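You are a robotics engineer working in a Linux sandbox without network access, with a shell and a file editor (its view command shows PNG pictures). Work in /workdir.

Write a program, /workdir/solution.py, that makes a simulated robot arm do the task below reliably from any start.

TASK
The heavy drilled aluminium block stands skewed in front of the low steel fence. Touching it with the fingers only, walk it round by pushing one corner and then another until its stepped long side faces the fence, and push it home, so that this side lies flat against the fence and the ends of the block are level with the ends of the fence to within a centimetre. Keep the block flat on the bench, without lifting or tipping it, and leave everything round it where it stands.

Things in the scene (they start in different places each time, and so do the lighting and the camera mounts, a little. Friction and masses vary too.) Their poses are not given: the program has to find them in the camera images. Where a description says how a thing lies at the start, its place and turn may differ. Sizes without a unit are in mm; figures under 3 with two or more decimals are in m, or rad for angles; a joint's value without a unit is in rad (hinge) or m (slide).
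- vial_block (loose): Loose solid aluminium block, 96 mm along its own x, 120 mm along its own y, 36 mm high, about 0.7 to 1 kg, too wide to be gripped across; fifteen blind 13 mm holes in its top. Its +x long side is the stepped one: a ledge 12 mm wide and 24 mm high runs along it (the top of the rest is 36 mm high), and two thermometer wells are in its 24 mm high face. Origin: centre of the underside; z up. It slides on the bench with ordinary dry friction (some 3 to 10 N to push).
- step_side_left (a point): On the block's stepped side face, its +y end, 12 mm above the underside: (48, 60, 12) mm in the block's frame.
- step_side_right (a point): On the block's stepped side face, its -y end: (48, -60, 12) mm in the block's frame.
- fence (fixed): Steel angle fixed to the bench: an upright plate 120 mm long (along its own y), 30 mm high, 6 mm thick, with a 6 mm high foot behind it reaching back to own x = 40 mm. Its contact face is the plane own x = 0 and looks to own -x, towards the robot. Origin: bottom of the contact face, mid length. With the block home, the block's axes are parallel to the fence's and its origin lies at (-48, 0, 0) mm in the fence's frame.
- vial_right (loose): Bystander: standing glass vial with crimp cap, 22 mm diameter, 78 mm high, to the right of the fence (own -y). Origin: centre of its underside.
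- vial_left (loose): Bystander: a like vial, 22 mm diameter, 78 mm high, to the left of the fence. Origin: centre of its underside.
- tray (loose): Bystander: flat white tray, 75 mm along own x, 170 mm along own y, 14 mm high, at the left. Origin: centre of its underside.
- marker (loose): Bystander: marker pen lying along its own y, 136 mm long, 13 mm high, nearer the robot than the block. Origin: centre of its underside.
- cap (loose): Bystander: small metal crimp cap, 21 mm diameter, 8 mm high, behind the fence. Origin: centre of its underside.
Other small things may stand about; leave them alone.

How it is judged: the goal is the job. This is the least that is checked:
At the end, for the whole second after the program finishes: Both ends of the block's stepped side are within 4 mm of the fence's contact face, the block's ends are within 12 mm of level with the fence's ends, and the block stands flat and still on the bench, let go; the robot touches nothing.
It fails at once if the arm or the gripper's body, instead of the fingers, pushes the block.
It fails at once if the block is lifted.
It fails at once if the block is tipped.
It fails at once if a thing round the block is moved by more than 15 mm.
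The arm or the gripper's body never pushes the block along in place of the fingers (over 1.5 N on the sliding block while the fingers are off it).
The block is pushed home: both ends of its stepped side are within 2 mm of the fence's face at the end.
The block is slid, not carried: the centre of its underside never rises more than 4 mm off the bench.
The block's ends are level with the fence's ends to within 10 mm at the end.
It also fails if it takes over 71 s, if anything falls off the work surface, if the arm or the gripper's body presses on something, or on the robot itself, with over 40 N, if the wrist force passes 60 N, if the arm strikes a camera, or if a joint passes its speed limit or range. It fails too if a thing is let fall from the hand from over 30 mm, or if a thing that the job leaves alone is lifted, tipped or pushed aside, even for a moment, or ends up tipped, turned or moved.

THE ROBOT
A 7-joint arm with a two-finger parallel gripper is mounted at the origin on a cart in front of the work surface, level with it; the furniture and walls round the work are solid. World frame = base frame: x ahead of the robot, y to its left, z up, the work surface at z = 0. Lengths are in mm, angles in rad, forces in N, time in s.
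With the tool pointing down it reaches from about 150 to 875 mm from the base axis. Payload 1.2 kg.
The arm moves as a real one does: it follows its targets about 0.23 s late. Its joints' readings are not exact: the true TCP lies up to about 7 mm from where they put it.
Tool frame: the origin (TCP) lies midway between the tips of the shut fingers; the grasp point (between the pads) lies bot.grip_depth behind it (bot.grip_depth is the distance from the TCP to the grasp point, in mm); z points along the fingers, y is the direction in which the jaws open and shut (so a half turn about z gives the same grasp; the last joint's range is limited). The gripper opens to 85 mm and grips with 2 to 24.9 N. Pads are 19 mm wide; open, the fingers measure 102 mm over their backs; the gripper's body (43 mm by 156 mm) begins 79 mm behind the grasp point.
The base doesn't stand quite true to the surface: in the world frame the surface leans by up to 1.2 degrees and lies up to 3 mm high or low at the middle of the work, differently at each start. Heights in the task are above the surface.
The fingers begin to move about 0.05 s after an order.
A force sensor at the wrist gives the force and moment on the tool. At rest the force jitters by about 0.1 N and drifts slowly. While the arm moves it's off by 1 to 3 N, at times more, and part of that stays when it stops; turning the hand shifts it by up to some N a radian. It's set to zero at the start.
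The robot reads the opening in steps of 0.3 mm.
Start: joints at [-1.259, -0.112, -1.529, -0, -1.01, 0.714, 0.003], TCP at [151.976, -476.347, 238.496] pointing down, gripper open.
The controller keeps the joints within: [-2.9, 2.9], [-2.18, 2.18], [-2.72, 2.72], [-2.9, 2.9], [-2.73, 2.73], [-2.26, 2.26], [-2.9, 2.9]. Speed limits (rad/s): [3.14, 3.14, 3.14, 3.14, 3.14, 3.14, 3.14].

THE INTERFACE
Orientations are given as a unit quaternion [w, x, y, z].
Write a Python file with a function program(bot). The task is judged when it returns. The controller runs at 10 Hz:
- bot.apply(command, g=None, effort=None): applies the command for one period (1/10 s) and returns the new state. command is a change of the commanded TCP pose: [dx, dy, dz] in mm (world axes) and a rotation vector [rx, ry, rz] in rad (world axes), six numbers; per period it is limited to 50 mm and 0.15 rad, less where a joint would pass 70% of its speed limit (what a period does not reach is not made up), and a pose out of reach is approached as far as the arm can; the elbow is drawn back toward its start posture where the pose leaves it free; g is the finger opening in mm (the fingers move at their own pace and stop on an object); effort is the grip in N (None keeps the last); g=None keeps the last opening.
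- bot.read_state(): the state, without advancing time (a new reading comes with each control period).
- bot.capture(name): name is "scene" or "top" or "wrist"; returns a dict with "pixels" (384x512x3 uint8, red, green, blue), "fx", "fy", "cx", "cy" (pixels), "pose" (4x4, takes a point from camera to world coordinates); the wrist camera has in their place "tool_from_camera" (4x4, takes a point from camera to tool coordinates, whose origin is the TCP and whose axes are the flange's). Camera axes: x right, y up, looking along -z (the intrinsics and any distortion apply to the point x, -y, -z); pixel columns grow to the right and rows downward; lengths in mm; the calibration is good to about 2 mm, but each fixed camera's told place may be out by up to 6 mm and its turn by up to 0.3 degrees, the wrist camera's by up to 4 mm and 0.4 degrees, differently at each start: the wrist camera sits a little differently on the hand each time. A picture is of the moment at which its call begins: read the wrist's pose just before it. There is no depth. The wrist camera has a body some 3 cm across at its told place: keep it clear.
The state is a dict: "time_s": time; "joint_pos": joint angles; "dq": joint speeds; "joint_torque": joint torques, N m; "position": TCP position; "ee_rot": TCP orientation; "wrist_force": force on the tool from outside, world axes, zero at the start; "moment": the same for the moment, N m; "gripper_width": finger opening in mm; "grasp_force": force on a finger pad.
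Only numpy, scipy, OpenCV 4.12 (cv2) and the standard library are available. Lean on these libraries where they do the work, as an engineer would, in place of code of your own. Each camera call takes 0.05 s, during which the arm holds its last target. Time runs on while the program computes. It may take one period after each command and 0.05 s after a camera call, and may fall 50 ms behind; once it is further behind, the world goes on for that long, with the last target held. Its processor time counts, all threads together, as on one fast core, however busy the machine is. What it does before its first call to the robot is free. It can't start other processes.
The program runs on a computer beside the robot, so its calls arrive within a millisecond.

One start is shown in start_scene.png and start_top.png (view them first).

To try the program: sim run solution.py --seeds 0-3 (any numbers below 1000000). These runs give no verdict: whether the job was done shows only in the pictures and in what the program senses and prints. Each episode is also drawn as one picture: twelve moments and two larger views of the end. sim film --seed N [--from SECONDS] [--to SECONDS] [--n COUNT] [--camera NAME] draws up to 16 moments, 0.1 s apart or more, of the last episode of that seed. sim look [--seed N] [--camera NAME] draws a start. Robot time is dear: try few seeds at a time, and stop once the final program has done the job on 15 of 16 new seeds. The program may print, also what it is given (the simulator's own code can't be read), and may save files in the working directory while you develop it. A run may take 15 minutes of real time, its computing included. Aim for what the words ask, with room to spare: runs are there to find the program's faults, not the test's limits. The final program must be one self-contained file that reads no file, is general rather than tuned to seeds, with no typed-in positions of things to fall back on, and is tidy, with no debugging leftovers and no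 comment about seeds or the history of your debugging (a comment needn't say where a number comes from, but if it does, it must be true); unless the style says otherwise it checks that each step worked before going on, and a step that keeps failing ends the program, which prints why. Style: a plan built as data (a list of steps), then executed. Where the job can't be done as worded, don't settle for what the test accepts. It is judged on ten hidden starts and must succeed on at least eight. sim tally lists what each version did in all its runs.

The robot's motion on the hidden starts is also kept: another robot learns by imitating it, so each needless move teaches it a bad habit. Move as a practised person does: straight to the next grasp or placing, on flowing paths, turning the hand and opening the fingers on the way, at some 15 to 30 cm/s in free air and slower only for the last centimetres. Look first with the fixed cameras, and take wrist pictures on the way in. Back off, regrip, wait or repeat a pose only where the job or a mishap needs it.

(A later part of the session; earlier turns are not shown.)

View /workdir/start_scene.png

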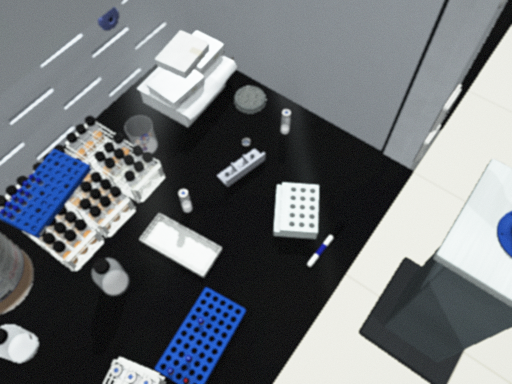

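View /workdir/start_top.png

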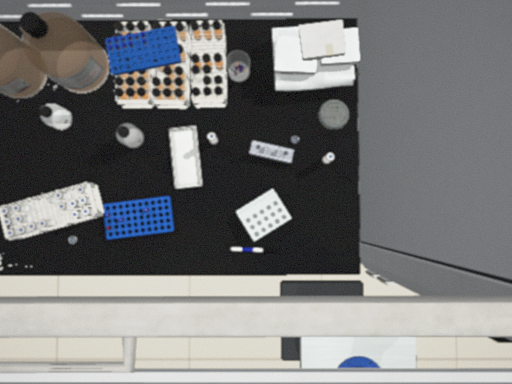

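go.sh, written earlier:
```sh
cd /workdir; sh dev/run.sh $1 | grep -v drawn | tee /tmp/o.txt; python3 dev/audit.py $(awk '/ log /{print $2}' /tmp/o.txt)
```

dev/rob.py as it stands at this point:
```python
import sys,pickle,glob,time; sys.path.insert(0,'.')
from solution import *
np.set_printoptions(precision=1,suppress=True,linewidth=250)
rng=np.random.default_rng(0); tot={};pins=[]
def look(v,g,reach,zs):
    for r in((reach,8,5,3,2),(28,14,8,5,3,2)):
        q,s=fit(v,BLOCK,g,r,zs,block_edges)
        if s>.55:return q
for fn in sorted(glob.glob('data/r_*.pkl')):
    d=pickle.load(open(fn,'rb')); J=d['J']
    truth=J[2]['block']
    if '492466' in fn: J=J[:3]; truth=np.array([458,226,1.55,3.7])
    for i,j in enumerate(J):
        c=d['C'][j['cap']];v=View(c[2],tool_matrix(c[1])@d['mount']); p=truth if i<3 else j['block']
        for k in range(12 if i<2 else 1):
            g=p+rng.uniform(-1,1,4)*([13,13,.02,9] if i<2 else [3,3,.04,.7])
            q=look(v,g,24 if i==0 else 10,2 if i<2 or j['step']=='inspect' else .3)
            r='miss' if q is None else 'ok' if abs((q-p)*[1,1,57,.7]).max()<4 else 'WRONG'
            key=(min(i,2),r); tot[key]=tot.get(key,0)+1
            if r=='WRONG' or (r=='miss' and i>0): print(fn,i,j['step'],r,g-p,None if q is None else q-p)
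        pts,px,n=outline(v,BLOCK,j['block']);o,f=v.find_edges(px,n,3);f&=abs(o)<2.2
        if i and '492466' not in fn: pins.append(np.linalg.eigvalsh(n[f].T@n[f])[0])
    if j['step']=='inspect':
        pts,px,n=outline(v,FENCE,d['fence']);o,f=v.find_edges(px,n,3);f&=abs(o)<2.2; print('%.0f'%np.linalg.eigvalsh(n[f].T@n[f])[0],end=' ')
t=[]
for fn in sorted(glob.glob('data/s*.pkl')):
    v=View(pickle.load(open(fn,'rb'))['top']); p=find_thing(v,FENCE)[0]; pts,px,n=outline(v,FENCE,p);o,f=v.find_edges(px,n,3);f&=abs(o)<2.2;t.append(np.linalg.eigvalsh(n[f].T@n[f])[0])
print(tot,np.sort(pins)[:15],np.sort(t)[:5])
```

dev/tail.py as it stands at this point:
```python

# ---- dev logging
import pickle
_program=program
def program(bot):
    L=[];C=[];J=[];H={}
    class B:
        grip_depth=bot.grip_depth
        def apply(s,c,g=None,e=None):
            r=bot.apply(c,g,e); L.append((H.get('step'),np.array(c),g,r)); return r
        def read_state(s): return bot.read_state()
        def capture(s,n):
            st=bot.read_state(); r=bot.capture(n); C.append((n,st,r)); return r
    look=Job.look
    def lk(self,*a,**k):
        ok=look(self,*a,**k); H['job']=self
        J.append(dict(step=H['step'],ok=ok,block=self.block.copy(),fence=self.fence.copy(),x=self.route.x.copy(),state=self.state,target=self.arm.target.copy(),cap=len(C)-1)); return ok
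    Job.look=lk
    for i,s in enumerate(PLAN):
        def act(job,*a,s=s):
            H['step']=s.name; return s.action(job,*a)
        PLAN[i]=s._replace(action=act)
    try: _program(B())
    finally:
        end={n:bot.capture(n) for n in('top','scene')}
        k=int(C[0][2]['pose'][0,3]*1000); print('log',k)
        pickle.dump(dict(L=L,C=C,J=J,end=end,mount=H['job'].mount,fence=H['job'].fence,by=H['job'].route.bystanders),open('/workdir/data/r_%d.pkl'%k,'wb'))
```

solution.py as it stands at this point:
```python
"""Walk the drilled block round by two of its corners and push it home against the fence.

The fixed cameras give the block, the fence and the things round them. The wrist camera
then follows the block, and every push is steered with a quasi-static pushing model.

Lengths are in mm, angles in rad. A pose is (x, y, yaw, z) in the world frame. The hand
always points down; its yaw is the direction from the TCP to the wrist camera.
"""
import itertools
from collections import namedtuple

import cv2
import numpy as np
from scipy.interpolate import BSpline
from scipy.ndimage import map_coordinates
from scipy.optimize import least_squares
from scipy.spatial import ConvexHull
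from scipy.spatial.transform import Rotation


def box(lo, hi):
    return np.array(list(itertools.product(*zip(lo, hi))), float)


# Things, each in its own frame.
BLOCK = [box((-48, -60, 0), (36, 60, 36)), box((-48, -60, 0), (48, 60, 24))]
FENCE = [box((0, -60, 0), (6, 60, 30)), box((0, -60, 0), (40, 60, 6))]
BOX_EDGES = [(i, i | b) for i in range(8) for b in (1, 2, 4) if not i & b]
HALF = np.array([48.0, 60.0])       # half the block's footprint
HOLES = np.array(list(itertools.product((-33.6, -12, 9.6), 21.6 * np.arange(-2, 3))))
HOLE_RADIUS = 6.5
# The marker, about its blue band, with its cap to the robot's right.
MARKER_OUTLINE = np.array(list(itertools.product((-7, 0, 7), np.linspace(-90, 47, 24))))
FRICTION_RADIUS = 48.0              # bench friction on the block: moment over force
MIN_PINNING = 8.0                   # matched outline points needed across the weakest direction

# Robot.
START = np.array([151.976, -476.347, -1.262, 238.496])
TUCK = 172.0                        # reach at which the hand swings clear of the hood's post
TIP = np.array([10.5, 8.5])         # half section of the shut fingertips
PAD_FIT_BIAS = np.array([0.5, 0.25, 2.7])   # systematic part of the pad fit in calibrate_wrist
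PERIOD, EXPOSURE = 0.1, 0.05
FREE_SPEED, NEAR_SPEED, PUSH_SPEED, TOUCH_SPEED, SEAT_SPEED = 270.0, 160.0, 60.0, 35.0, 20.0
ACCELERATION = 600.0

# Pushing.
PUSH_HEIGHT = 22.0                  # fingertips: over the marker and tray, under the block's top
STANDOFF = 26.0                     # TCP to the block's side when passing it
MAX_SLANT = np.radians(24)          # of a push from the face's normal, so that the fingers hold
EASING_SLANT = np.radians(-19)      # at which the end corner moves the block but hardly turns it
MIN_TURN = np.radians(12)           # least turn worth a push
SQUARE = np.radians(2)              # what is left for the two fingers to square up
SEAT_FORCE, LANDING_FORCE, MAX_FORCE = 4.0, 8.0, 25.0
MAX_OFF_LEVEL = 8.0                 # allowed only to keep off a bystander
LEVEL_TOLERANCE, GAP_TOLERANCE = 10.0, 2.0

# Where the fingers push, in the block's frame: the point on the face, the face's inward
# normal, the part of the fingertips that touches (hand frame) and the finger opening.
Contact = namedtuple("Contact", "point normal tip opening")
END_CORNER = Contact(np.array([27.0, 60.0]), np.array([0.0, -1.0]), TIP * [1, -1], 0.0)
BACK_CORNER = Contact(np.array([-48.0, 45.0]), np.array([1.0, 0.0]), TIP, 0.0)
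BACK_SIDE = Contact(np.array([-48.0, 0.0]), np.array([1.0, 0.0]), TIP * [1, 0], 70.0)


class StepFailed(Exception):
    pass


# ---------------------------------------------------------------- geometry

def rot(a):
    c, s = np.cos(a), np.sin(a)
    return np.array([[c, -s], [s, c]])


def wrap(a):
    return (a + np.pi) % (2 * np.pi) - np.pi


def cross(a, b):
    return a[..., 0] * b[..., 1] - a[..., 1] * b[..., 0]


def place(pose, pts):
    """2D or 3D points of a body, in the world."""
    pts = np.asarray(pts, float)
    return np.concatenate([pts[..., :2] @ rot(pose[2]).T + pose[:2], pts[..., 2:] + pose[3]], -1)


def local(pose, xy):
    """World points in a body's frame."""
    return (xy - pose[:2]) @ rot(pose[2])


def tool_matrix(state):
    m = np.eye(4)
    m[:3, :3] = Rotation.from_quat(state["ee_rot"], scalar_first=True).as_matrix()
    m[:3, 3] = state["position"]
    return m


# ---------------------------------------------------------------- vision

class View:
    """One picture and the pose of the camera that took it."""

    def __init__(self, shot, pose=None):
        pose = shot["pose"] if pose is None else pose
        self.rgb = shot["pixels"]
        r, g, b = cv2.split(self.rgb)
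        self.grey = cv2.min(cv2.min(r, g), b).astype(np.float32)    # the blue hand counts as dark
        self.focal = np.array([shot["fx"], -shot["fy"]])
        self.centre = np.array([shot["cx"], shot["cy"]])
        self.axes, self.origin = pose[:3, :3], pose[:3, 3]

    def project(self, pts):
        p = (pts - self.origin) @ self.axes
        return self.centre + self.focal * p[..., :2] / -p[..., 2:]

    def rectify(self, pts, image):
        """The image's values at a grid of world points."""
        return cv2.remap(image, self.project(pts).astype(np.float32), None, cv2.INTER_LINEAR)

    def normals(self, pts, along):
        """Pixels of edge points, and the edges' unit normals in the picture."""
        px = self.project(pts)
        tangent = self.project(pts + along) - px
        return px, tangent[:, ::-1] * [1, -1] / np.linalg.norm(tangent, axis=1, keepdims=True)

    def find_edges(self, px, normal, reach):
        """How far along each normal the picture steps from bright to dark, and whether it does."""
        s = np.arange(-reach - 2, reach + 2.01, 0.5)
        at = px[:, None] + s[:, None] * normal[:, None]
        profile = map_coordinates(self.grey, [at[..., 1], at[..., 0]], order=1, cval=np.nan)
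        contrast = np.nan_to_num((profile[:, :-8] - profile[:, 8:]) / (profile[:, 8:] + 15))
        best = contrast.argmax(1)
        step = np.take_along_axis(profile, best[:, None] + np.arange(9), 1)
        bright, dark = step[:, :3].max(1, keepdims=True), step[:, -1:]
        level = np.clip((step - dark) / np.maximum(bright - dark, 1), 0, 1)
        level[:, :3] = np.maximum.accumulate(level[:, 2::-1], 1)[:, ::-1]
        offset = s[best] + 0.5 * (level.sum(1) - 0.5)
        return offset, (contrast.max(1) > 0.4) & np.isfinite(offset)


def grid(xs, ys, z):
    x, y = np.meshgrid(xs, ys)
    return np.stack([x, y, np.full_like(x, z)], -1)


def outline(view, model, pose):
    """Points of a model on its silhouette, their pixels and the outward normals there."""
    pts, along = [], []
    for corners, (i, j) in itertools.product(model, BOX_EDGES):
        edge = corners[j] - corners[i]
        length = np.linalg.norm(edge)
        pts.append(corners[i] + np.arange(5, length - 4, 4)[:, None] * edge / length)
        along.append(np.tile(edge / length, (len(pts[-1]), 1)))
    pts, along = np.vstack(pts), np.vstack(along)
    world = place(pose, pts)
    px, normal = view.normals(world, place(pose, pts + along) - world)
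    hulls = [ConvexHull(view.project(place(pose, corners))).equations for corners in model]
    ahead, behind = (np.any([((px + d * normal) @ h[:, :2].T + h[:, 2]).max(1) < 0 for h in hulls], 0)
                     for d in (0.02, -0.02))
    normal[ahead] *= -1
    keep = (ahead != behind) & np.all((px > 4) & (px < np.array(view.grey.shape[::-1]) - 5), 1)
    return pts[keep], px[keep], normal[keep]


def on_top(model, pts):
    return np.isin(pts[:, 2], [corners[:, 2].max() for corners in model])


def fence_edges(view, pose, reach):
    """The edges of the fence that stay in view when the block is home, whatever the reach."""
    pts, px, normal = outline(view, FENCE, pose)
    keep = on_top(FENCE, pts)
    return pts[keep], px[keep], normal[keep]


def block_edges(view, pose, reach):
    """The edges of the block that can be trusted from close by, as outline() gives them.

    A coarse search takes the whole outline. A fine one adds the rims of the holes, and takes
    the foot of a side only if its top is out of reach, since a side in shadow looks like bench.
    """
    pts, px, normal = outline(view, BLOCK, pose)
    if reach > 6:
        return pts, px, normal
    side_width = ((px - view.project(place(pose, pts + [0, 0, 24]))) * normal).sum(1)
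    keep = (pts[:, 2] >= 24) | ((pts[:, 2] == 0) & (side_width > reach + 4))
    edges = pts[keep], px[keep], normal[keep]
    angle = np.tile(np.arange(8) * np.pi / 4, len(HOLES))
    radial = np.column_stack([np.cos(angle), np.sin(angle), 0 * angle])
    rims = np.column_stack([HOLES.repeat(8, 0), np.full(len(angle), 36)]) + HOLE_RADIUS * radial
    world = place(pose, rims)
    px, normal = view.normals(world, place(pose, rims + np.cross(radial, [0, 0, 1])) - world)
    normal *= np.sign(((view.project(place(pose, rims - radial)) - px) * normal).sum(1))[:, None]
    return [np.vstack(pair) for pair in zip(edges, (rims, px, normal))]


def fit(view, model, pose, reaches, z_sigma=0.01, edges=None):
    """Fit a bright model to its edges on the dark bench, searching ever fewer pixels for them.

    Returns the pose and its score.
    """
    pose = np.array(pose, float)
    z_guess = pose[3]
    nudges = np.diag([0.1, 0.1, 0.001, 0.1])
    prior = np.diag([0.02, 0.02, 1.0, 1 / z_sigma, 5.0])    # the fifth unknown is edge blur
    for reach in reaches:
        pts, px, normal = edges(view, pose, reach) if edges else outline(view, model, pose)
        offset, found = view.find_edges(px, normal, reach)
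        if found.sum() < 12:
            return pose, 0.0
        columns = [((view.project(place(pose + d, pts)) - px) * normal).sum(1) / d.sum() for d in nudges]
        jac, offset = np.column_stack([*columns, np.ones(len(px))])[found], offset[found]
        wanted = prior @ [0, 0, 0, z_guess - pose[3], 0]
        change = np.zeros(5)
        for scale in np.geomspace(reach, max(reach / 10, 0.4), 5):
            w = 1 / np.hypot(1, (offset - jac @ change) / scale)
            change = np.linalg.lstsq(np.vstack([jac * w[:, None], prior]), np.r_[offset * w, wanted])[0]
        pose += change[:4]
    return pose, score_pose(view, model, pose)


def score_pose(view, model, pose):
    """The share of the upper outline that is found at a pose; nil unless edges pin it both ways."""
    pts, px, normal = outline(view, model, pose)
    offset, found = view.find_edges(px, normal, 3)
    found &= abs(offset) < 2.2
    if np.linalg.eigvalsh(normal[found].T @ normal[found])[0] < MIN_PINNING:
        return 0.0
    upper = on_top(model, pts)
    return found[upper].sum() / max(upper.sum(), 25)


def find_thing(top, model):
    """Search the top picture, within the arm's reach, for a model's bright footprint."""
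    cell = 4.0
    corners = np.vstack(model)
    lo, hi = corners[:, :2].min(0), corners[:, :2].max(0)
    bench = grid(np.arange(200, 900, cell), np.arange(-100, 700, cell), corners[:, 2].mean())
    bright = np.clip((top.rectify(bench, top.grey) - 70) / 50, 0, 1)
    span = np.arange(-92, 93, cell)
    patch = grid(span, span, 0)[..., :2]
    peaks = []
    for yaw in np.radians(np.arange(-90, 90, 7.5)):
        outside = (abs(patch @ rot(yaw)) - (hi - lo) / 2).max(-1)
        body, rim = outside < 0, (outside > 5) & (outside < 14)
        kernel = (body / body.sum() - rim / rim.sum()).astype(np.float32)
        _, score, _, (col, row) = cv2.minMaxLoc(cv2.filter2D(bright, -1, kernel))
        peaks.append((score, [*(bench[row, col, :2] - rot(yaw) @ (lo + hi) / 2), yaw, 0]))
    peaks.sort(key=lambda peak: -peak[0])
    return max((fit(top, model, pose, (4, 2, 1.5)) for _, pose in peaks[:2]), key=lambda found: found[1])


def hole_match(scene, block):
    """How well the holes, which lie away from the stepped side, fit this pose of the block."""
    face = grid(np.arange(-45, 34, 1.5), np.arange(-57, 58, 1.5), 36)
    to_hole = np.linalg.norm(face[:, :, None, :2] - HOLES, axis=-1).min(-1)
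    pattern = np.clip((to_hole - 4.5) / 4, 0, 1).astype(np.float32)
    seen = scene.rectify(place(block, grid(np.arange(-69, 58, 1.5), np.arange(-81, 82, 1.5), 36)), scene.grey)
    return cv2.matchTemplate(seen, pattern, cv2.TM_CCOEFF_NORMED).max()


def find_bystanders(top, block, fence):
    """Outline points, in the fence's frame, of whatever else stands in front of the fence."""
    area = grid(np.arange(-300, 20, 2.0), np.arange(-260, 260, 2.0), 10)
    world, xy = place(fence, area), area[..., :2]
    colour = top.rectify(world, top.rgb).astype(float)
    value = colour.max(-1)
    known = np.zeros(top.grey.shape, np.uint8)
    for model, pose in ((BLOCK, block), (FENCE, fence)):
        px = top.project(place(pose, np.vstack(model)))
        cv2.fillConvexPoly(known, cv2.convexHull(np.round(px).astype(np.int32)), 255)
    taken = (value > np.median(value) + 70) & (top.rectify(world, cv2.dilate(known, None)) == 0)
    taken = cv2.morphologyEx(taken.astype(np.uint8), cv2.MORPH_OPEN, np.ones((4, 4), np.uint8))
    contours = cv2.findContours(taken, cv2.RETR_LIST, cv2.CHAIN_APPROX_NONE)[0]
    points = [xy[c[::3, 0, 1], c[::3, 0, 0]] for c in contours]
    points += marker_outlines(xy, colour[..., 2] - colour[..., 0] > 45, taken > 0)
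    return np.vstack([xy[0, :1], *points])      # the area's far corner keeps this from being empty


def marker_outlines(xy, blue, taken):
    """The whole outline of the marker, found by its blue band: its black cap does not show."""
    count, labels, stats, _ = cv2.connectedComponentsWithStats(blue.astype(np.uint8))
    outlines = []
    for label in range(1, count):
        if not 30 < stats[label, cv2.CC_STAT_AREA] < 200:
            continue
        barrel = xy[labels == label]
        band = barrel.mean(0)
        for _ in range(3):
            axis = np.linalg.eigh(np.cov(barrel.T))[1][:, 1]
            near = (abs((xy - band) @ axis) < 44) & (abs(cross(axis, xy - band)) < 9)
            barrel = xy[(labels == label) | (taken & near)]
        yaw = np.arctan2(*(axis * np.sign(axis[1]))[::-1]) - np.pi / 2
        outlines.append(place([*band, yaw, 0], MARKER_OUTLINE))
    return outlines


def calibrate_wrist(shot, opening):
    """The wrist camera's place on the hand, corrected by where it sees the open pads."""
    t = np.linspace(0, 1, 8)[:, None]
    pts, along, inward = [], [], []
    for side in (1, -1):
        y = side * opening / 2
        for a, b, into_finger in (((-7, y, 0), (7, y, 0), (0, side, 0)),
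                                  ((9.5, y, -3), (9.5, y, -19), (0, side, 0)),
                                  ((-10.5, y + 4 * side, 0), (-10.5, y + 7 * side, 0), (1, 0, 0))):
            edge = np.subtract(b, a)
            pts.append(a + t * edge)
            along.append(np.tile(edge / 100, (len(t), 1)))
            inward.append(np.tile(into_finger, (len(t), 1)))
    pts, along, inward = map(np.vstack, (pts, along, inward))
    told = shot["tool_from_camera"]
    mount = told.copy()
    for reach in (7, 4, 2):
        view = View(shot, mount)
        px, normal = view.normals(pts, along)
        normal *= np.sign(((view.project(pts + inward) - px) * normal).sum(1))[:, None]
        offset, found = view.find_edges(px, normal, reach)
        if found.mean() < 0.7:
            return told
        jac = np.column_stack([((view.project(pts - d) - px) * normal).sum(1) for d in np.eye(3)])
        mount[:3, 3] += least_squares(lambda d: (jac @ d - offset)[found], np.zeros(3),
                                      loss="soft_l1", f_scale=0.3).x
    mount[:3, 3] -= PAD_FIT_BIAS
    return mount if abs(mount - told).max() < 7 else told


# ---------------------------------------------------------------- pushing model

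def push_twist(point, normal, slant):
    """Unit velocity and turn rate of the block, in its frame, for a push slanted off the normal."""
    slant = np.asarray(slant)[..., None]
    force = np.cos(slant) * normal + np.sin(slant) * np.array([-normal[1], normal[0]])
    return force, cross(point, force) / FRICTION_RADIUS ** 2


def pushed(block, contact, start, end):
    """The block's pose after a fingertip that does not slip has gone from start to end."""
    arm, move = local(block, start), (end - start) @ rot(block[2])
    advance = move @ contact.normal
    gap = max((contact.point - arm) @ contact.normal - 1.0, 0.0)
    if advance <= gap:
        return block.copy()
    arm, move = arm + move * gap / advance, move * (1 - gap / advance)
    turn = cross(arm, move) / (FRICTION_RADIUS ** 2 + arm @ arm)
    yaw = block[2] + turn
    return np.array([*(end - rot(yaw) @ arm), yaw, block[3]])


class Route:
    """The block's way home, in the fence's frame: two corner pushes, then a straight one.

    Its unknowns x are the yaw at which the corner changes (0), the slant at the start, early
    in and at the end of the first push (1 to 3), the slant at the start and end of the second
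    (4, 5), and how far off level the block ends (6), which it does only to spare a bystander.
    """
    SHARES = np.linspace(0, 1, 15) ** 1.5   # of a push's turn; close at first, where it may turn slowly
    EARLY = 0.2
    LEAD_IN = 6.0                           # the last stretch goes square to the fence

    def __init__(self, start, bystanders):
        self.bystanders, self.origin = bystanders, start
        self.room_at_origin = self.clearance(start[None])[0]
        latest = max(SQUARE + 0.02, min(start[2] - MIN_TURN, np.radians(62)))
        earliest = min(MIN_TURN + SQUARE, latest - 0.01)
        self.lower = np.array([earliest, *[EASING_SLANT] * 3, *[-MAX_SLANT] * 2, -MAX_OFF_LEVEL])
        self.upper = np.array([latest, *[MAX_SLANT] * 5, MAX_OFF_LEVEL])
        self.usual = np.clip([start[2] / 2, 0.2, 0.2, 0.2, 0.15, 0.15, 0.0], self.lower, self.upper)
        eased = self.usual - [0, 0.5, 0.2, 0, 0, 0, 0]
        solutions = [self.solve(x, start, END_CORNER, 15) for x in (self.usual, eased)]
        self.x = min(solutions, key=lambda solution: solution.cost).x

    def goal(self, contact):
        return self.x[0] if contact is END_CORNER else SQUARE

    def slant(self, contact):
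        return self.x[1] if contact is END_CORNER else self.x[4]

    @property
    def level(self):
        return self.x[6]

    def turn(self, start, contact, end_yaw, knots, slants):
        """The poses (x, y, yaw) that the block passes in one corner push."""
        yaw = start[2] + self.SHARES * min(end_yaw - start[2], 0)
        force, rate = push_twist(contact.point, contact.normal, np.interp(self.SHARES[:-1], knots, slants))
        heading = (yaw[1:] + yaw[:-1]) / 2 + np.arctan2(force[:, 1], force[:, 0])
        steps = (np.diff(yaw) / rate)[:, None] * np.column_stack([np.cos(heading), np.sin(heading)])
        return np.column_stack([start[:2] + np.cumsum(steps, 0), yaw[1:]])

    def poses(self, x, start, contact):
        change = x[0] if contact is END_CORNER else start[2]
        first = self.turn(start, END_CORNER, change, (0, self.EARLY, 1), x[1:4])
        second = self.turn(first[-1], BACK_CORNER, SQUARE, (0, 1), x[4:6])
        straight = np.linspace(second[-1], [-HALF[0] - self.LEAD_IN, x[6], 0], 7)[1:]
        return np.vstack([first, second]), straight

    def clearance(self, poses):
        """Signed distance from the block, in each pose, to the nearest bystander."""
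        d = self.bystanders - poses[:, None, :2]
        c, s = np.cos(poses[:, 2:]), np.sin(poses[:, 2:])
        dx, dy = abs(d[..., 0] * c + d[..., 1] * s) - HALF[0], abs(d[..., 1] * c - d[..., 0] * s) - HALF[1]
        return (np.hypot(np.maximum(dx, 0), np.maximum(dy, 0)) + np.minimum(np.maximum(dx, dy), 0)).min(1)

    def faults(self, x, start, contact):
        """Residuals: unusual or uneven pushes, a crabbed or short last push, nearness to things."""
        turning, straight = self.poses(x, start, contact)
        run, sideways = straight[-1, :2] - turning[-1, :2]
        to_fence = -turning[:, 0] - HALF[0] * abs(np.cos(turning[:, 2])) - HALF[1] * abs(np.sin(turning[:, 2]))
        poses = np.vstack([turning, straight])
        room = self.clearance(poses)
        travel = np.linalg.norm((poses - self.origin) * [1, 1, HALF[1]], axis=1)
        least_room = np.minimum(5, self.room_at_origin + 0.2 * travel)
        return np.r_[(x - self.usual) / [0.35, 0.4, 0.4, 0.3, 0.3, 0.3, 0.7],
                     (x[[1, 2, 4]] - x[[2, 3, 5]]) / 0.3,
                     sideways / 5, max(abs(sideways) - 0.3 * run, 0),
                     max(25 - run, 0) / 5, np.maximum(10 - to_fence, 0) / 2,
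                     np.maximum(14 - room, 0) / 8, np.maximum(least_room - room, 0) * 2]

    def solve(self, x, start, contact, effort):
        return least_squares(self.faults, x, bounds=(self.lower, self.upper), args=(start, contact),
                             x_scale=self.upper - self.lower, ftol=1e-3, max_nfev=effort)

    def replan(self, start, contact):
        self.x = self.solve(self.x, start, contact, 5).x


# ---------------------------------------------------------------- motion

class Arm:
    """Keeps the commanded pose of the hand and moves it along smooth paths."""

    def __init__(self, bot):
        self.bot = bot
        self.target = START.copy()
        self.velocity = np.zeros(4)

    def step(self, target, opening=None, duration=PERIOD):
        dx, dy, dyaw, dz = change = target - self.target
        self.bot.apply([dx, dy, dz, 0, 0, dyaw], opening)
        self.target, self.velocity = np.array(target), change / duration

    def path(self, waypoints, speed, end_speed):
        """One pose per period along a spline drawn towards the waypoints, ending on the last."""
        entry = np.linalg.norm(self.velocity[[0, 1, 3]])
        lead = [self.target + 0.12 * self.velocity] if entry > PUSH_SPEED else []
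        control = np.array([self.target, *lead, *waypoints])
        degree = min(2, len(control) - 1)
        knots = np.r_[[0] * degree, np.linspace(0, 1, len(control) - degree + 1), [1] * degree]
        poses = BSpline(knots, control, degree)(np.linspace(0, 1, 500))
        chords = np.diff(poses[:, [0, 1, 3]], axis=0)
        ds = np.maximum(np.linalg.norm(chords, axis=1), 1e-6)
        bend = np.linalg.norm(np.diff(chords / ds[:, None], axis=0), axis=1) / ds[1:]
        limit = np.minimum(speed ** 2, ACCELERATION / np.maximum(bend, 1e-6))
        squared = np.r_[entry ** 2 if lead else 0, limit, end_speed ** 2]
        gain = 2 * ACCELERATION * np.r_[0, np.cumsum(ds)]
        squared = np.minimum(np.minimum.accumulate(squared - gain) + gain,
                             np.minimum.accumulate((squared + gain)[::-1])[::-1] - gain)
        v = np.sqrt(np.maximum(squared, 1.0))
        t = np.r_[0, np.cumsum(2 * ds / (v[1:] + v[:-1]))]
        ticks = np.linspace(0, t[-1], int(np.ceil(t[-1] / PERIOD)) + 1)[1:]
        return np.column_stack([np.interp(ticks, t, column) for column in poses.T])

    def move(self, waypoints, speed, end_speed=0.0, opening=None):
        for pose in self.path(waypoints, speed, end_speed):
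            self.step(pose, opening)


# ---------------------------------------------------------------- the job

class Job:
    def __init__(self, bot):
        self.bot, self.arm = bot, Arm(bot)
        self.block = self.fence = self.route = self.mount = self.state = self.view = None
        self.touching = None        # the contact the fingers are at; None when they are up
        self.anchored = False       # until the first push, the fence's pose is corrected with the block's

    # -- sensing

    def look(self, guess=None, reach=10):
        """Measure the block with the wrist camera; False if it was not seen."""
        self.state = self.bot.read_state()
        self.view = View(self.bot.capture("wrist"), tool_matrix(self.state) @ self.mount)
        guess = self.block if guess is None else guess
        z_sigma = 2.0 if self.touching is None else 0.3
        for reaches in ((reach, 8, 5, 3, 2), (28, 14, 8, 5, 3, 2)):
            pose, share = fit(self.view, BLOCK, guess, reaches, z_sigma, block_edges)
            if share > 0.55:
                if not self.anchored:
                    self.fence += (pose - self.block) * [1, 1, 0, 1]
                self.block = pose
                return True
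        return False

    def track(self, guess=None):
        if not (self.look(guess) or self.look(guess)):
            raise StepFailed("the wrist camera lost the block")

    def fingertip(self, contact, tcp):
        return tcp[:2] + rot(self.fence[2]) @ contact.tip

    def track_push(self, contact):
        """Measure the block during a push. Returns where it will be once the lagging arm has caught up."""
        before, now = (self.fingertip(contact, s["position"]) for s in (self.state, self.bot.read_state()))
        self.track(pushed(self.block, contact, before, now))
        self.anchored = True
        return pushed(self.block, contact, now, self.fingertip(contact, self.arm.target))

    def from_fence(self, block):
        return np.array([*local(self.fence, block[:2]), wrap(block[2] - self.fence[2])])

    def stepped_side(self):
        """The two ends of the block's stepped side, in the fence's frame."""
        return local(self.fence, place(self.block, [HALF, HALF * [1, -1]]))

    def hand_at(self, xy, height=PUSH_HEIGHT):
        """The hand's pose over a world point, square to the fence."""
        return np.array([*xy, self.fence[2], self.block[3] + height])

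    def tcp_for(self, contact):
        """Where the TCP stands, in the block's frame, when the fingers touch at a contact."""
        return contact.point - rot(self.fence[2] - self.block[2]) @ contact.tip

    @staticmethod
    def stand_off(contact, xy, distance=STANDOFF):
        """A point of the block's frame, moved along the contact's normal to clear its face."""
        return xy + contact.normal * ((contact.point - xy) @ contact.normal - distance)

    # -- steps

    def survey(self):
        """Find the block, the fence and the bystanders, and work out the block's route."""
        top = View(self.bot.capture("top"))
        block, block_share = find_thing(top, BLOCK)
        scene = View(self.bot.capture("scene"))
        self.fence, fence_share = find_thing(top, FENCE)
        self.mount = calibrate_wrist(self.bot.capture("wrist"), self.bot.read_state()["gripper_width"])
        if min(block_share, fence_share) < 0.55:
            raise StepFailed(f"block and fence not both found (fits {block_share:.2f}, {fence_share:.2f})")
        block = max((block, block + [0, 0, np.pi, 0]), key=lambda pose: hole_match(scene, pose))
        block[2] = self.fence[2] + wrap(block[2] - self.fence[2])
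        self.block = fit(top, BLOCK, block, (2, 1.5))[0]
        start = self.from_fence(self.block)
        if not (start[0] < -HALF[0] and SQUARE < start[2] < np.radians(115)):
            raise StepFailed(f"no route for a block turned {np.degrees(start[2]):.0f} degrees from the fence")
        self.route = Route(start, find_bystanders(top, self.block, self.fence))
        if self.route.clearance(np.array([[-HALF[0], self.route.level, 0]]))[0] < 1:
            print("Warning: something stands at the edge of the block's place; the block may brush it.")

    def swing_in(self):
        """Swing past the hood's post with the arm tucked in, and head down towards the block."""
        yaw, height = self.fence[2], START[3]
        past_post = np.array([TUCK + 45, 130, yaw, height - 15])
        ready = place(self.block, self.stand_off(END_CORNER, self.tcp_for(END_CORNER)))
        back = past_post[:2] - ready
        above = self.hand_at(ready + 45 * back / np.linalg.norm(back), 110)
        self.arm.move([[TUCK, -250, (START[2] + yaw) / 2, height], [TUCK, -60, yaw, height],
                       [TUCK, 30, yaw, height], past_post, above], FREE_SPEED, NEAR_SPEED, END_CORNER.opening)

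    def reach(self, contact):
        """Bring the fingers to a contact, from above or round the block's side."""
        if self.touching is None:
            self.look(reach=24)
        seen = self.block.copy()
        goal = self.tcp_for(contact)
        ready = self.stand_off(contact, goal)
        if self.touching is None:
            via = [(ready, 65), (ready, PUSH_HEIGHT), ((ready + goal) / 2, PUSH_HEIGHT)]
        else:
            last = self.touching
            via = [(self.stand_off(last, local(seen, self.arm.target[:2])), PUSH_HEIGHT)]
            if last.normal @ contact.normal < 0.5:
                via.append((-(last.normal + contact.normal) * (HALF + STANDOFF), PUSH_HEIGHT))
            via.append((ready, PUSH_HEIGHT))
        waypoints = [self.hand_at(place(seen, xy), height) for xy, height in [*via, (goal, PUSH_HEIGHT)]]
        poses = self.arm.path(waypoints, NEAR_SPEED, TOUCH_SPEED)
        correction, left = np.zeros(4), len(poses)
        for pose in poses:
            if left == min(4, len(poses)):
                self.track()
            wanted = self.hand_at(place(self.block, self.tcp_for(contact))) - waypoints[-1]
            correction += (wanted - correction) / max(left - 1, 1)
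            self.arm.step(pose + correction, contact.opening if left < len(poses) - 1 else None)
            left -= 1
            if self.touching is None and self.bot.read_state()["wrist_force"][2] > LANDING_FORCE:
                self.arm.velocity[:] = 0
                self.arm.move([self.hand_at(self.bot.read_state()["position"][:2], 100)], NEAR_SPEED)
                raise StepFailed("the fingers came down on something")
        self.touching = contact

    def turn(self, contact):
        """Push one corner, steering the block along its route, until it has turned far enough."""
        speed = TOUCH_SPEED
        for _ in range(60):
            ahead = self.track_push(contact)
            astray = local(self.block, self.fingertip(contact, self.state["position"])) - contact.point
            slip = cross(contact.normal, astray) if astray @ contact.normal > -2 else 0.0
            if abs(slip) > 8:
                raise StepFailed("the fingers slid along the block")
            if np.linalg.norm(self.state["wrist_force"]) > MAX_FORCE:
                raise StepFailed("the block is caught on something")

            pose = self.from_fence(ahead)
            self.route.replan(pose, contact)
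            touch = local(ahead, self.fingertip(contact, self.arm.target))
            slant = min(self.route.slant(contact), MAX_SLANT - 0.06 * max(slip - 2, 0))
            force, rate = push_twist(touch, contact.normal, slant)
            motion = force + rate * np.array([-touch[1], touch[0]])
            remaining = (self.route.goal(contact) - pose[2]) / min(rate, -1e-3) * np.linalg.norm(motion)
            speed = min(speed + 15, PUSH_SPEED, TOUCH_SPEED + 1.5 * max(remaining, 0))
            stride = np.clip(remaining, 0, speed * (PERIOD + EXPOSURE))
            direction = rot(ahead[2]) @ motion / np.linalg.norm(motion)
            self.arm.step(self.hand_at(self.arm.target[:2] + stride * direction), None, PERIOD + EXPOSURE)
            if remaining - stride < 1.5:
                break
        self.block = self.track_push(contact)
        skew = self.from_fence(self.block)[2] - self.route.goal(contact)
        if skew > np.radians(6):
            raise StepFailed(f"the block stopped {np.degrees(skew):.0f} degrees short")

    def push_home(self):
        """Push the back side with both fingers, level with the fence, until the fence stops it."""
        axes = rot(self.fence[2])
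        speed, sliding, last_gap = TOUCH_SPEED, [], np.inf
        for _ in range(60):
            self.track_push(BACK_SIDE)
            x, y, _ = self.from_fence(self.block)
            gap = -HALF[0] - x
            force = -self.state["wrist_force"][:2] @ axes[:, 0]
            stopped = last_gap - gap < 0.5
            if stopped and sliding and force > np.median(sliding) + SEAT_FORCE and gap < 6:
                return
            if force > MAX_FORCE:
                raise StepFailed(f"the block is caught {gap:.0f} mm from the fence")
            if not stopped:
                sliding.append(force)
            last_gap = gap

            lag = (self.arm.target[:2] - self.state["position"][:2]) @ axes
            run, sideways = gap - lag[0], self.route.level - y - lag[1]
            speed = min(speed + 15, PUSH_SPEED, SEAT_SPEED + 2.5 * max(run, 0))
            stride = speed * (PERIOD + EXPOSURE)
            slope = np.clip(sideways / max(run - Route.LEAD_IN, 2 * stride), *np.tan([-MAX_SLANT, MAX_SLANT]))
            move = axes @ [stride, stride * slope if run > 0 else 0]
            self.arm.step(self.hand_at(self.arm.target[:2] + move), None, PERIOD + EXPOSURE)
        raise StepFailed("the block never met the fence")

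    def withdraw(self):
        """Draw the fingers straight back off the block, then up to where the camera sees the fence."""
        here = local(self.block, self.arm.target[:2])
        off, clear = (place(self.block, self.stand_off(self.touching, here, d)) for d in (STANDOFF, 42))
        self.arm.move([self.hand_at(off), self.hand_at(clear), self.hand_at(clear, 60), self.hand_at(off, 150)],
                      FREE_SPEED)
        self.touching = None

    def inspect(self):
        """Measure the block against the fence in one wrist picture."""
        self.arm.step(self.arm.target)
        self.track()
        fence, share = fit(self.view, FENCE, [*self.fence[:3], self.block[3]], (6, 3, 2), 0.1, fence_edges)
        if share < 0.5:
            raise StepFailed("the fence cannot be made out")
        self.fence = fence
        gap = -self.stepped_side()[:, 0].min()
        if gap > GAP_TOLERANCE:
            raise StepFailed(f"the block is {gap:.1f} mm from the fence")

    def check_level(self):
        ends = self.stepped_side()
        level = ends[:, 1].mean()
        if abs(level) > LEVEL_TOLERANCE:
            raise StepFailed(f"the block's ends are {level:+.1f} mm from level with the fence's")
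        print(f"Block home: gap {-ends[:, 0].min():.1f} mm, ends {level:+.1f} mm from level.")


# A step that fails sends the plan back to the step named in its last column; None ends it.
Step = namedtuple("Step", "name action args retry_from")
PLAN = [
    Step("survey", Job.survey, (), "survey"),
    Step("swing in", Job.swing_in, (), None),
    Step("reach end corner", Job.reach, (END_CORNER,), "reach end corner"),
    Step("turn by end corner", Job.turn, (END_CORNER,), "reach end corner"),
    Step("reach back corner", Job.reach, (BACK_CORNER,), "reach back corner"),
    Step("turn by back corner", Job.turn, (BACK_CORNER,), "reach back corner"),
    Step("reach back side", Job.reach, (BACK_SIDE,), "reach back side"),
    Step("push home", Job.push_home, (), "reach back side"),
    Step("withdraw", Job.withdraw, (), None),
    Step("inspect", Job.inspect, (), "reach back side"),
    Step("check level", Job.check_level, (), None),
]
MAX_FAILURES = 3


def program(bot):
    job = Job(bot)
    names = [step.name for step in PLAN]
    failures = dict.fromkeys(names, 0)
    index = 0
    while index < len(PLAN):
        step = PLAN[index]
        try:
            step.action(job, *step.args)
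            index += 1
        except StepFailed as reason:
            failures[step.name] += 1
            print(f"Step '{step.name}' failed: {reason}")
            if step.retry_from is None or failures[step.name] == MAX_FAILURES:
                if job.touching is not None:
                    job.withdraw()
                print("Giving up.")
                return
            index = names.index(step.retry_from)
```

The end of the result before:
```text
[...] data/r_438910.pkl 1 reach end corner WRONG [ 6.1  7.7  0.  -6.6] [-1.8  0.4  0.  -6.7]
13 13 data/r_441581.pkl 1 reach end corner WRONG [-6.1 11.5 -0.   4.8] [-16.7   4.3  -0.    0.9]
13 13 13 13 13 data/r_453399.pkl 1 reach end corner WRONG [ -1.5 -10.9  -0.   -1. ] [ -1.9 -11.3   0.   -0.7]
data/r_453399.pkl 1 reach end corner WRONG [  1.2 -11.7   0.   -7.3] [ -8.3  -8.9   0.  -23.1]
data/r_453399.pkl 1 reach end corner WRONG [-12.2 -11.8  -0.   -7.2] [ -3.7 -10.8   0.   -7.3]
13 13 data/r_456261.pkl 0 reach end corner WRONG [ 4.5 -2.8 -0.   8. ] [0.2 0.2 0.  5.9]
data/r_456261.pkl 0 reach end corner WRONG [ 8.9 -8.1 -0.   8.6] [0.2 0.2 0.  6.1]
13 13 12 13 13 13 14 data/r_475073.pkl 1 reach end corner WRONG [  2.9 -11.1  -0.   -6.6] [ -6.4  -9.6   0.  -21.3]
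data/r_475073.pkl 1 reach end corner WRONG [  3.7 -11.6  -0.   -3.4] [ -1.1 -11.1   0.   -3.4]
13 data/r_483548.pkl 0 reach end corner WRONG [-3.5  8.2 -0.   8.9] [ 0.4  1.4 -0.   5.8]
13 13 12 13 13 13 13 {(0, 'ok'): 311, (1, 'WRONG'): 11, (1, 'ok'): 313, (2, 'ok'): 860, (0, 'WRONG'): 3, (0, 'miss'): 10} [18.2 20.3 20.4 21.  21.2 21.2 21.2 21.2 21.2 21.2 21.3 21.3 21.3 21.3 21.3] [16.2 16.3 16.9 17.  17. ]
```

```bash
cd /workdir; python3 - <<'E'
s=open('solution.py').read()
def rep(a,b):
    global s
    assert s.count(a)==1,a
    s=s.replace(a,b)
rep("def look(self, guess=None, reach=10):","def look(self, guess=None):")
rep("for reaches in ((reach, 8, 5, 3, 2), (28, 14, 8, 5, 3, 2)):","for reaches in [NARROW_SEARCH, WIDE_SEARCH] if self.anchored else [WIDE_SEARCH]:")
rep("self.look(reach=24)","self.look()")
rep("\n# Robot.\n","WIDE_SEARCH, NARROW_SEARCH = (32, 16, 8, 5, 3, 2), (10, 5, 3, 2)    # pixels, coarse to fine\n\n# Robot.\n")
rep("FRICTION_RADIUS = 48.0              # bench friction on the block: moment over force\n","FRICTION_RADIUS = 48.0              # bench friction on the block: moment over force\n\n# Vision.\n")
open('solution.py','w').write(s)
E
sed -i 's/for r in((reach,8,5,3,2),(28,14,8,5,3,2)):/for r in([WIDE_SEARCH] if reach==24 else [NARROW_SEARCH,WIDE_SEARCH]):/; s/24 if i==0 else 10/24 if i<2 else 10/' dev/rob.py; OMP_NUM_THREADS=1 python3 dev/rob.py; sed -n 1,70p solution.py
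```

```text
13 13 13 13 13 13 13 13 13 13 13 data/r_456261.pkl 0 reach end corner WRONG [ 4.5 -2.8 -0.   8. ] [0.2 0.2 0.  5.9]
data/r_456261.pkl 0 reach end corner WRONG [ 8.9 -8.1 -0.   8.6] [0.2 0.2 0.  6. ]
13 13 12 13 13 13 14 13 data/r_483548.pkl 0 reach end corner WRONG [-3.5  8.2 -0.   8.9] [ 0.4  1.4 -0.   5.8]
13 13 12 13 13 13 13 {(0, 'ok'): 311, (1, 'ok'): 324, (2, 'ok'): 860, (0, 'WRONG'): 3, (0, 'miss'): 10} [18.2 20.3 20.4 21.  21.2 21.2 21.2 21.2 21.2 21.2 21.3 21.3 21.3 21.3 21.3] [16.2 16.3 16.9 17.  17. ]
"""Walk the drilled block round by two of its corners and push it home against the fence.

The fixed cameras give the block, the fence and the things round them. The wrist camera
then follows the block, and every push is steered with a quasi-static pushing model.

Lengths are in mm, angles in rad. A pose is (x, y, yaw, z) in the world frame. The hand
always points down; its yaw is the direction from the TCP to the wrist camera.
"""
import itertools
from collections import namedtuple

import cv2
import numpy as np
from scipy.interpolate import BSpline
from scipy.ndimage import map_coordinates
from scipy.optimize import least_squares
from scipy.spatial import ConvexHull
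from scipy.spatial.transform import Rotation


def box(lo, hi):
    return np.array(list(itertools.product(*zip(lo, hi))), float)


# Things, each in its own frame.
BLOCK = [box((-48, -60, 0), (36, 60, 36)), box((-48, -60, 0), (48, 60, 24))]
FENCE = [box((0, -60, 0), (6, 60, 30)), box((0, -60, 0), (40, 60, 6))]
BOX_EDGES = [(i, i | b) for i in range(8) for b in (1, 2, 4) if not i & b]
HALF = np.array([48.0, 60.0])       # half the block's footprint
HOLES = np.array(list(itertools.product((-33.6, -12, 9.6), 21.6 * np.arange(-2, 3))))
HOLE_RADIUS = 6.5
# The marker, about its blue band, with its cap to the robot's right.
MARKER_OUTLINE = np.array(list(itertools.product((-7, 0, 7), np.linspace(-90, 47, 24))))
FRICTION_RADIUS = 48.0              # bench friction on the block: moment over force

# Vision.
MIN_PINNING = 8.0                   # matched outline points needed across the weakest direction
WIDE_SEARCH, NARROW_SEARCH = (32, 16, 8, 5, 3, 2), (10, 5, 3, 2)    # pixels, coarse to fine

# Robot.
START = np.array([151.976, -476.347, -1.262, 238.496])
TUCK = 172.0                        # reach at which the hand swings clear of the hood's post
TIP = np.array([10.5, 8.5])         # half section of the shut fingertips
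PAD_FIT_BIAS = np.array([0.5, 0.25, 2.7])   # systematic part of the pad fit in calibrate_wrist
PERIOD, EXPOSURE = 0.1, 0.05
FREE_SPEED, NEAR_SPEED, PUSH_SPEED, TOUCH_SPEED, SEAT_SPEED = 270.0, 160.0, 60.0, 35.0, 20.0
ACCELERATION = 600.0

# Pushing.
PUSH_HEIGHT = 22.0                  # fingertips: over the marker and tray, under the block's top
STANDOFF = 26.0                     # TCP to the block's side when passing it
MAX_SLANT = np.radians(24)          # of a push from the face's normal, so that the fingers hold
EASING_SLANT = np.radians(-19)      # at which the end corner moves the block but hardly turns it
MIN_TURN = np.radians(12)           # least turn worth a push
SQUARE = np.radians(2)              # what is left for the two fingers to square up
SEAT_FORCE, LANDING_FORCE, MAX_FORCE = 4.0, 8.0, 25.0
MAX_OFF_LEVEL = 8.0                 # allowed only to keep off a bystander
LEVEL_TOLERANCE, GAP_TOLERANCE = 10.0, 2.0

# Where the fingers push, in the block's frame: the point on the face, the face's inward
# normal, the part of the fingertips that touches (hand frame) and the finger opening.
Contact = namedtuple("Contact", "point normal tip opening")
END_CORNER = Contact(np.array([27.0, 60.0]), np.array([0.0, -1.0]), TIP * [1, -1], 0.0)
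BACK_CORNER = Contact(np.array([-48.0, 45.0]), np.array([1.0, 0.0]), TIP, 0.0)
BACK_SIDE = Contact(np.array([-48.0, 0.0]), np.array([1.0, 0.0]), TIP * [1, 0], 70.0)


class StepFailed(Exception):
    pass
```

```bash
cd /workdir; sed -i 's/self.hand_at(off, 150)\]/self.hand_at(off, 165)]/' solution.py; sh dev/go.sh 202; cp pics/a.png pics/a202.png
cat solution.py > dev/inject.py; cat >> dev/inject.py <<'E'
_look=Job.look; N=[0]
def bad(self,g=None):
    N[0]+=1
    if N[0]==1: d=np.r_[rot(self.block[2])@[0,-21],0,0]; self.block+=d; self.fence+=d
    return True if N[0]<=2 else _look(self,g)
Job.look=bad
E
cat dev/tail.py | sed 's/state=self.state/state=bot.read_state()/' >> dev/inject.py; sim run dev/inject.py --seeds 203
```

```text
seed 202: ran (14.17 s, 0.07 s of it while the program computed)
  peaks (forces smoothed over 0.04 s; joint_speed as a share of its limit): {'wrist_N': 12.58, 'joint_speed': 0.47}
  printed:
    Block home: gap -0.4 mm, ends +1.5 mm from level.
    log 492466
1 run
492466 T12.7 start [-158.9   -6.2   83.9] miss 0 |  [28.  28.1] | [-123.2  -16.1   41.8] [48.6 48.9] | [-101.    -2.     2.6] [-1.4 -1.5] hmin 20.5 Ffree 1.9 dF [-1.3 -2.2  0.2  1.4]
seed 203: ran (15.61 s, 0.06 s of it while the program computed)
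  peaks (forces smoothed over 0.04 s; joint_speed as a share of its limit): {'wrist_N': 33.49, 'joint_speed': 0.48}
  printed:
    Step 'reach end corner' failed: the fingers came down on something
    Block home: gap 0.7 mm, ends +1.7 mm from level.
    log 447524
seed 203 drawn, picture: /workdir/pics/film_69_203.png
1 run
```

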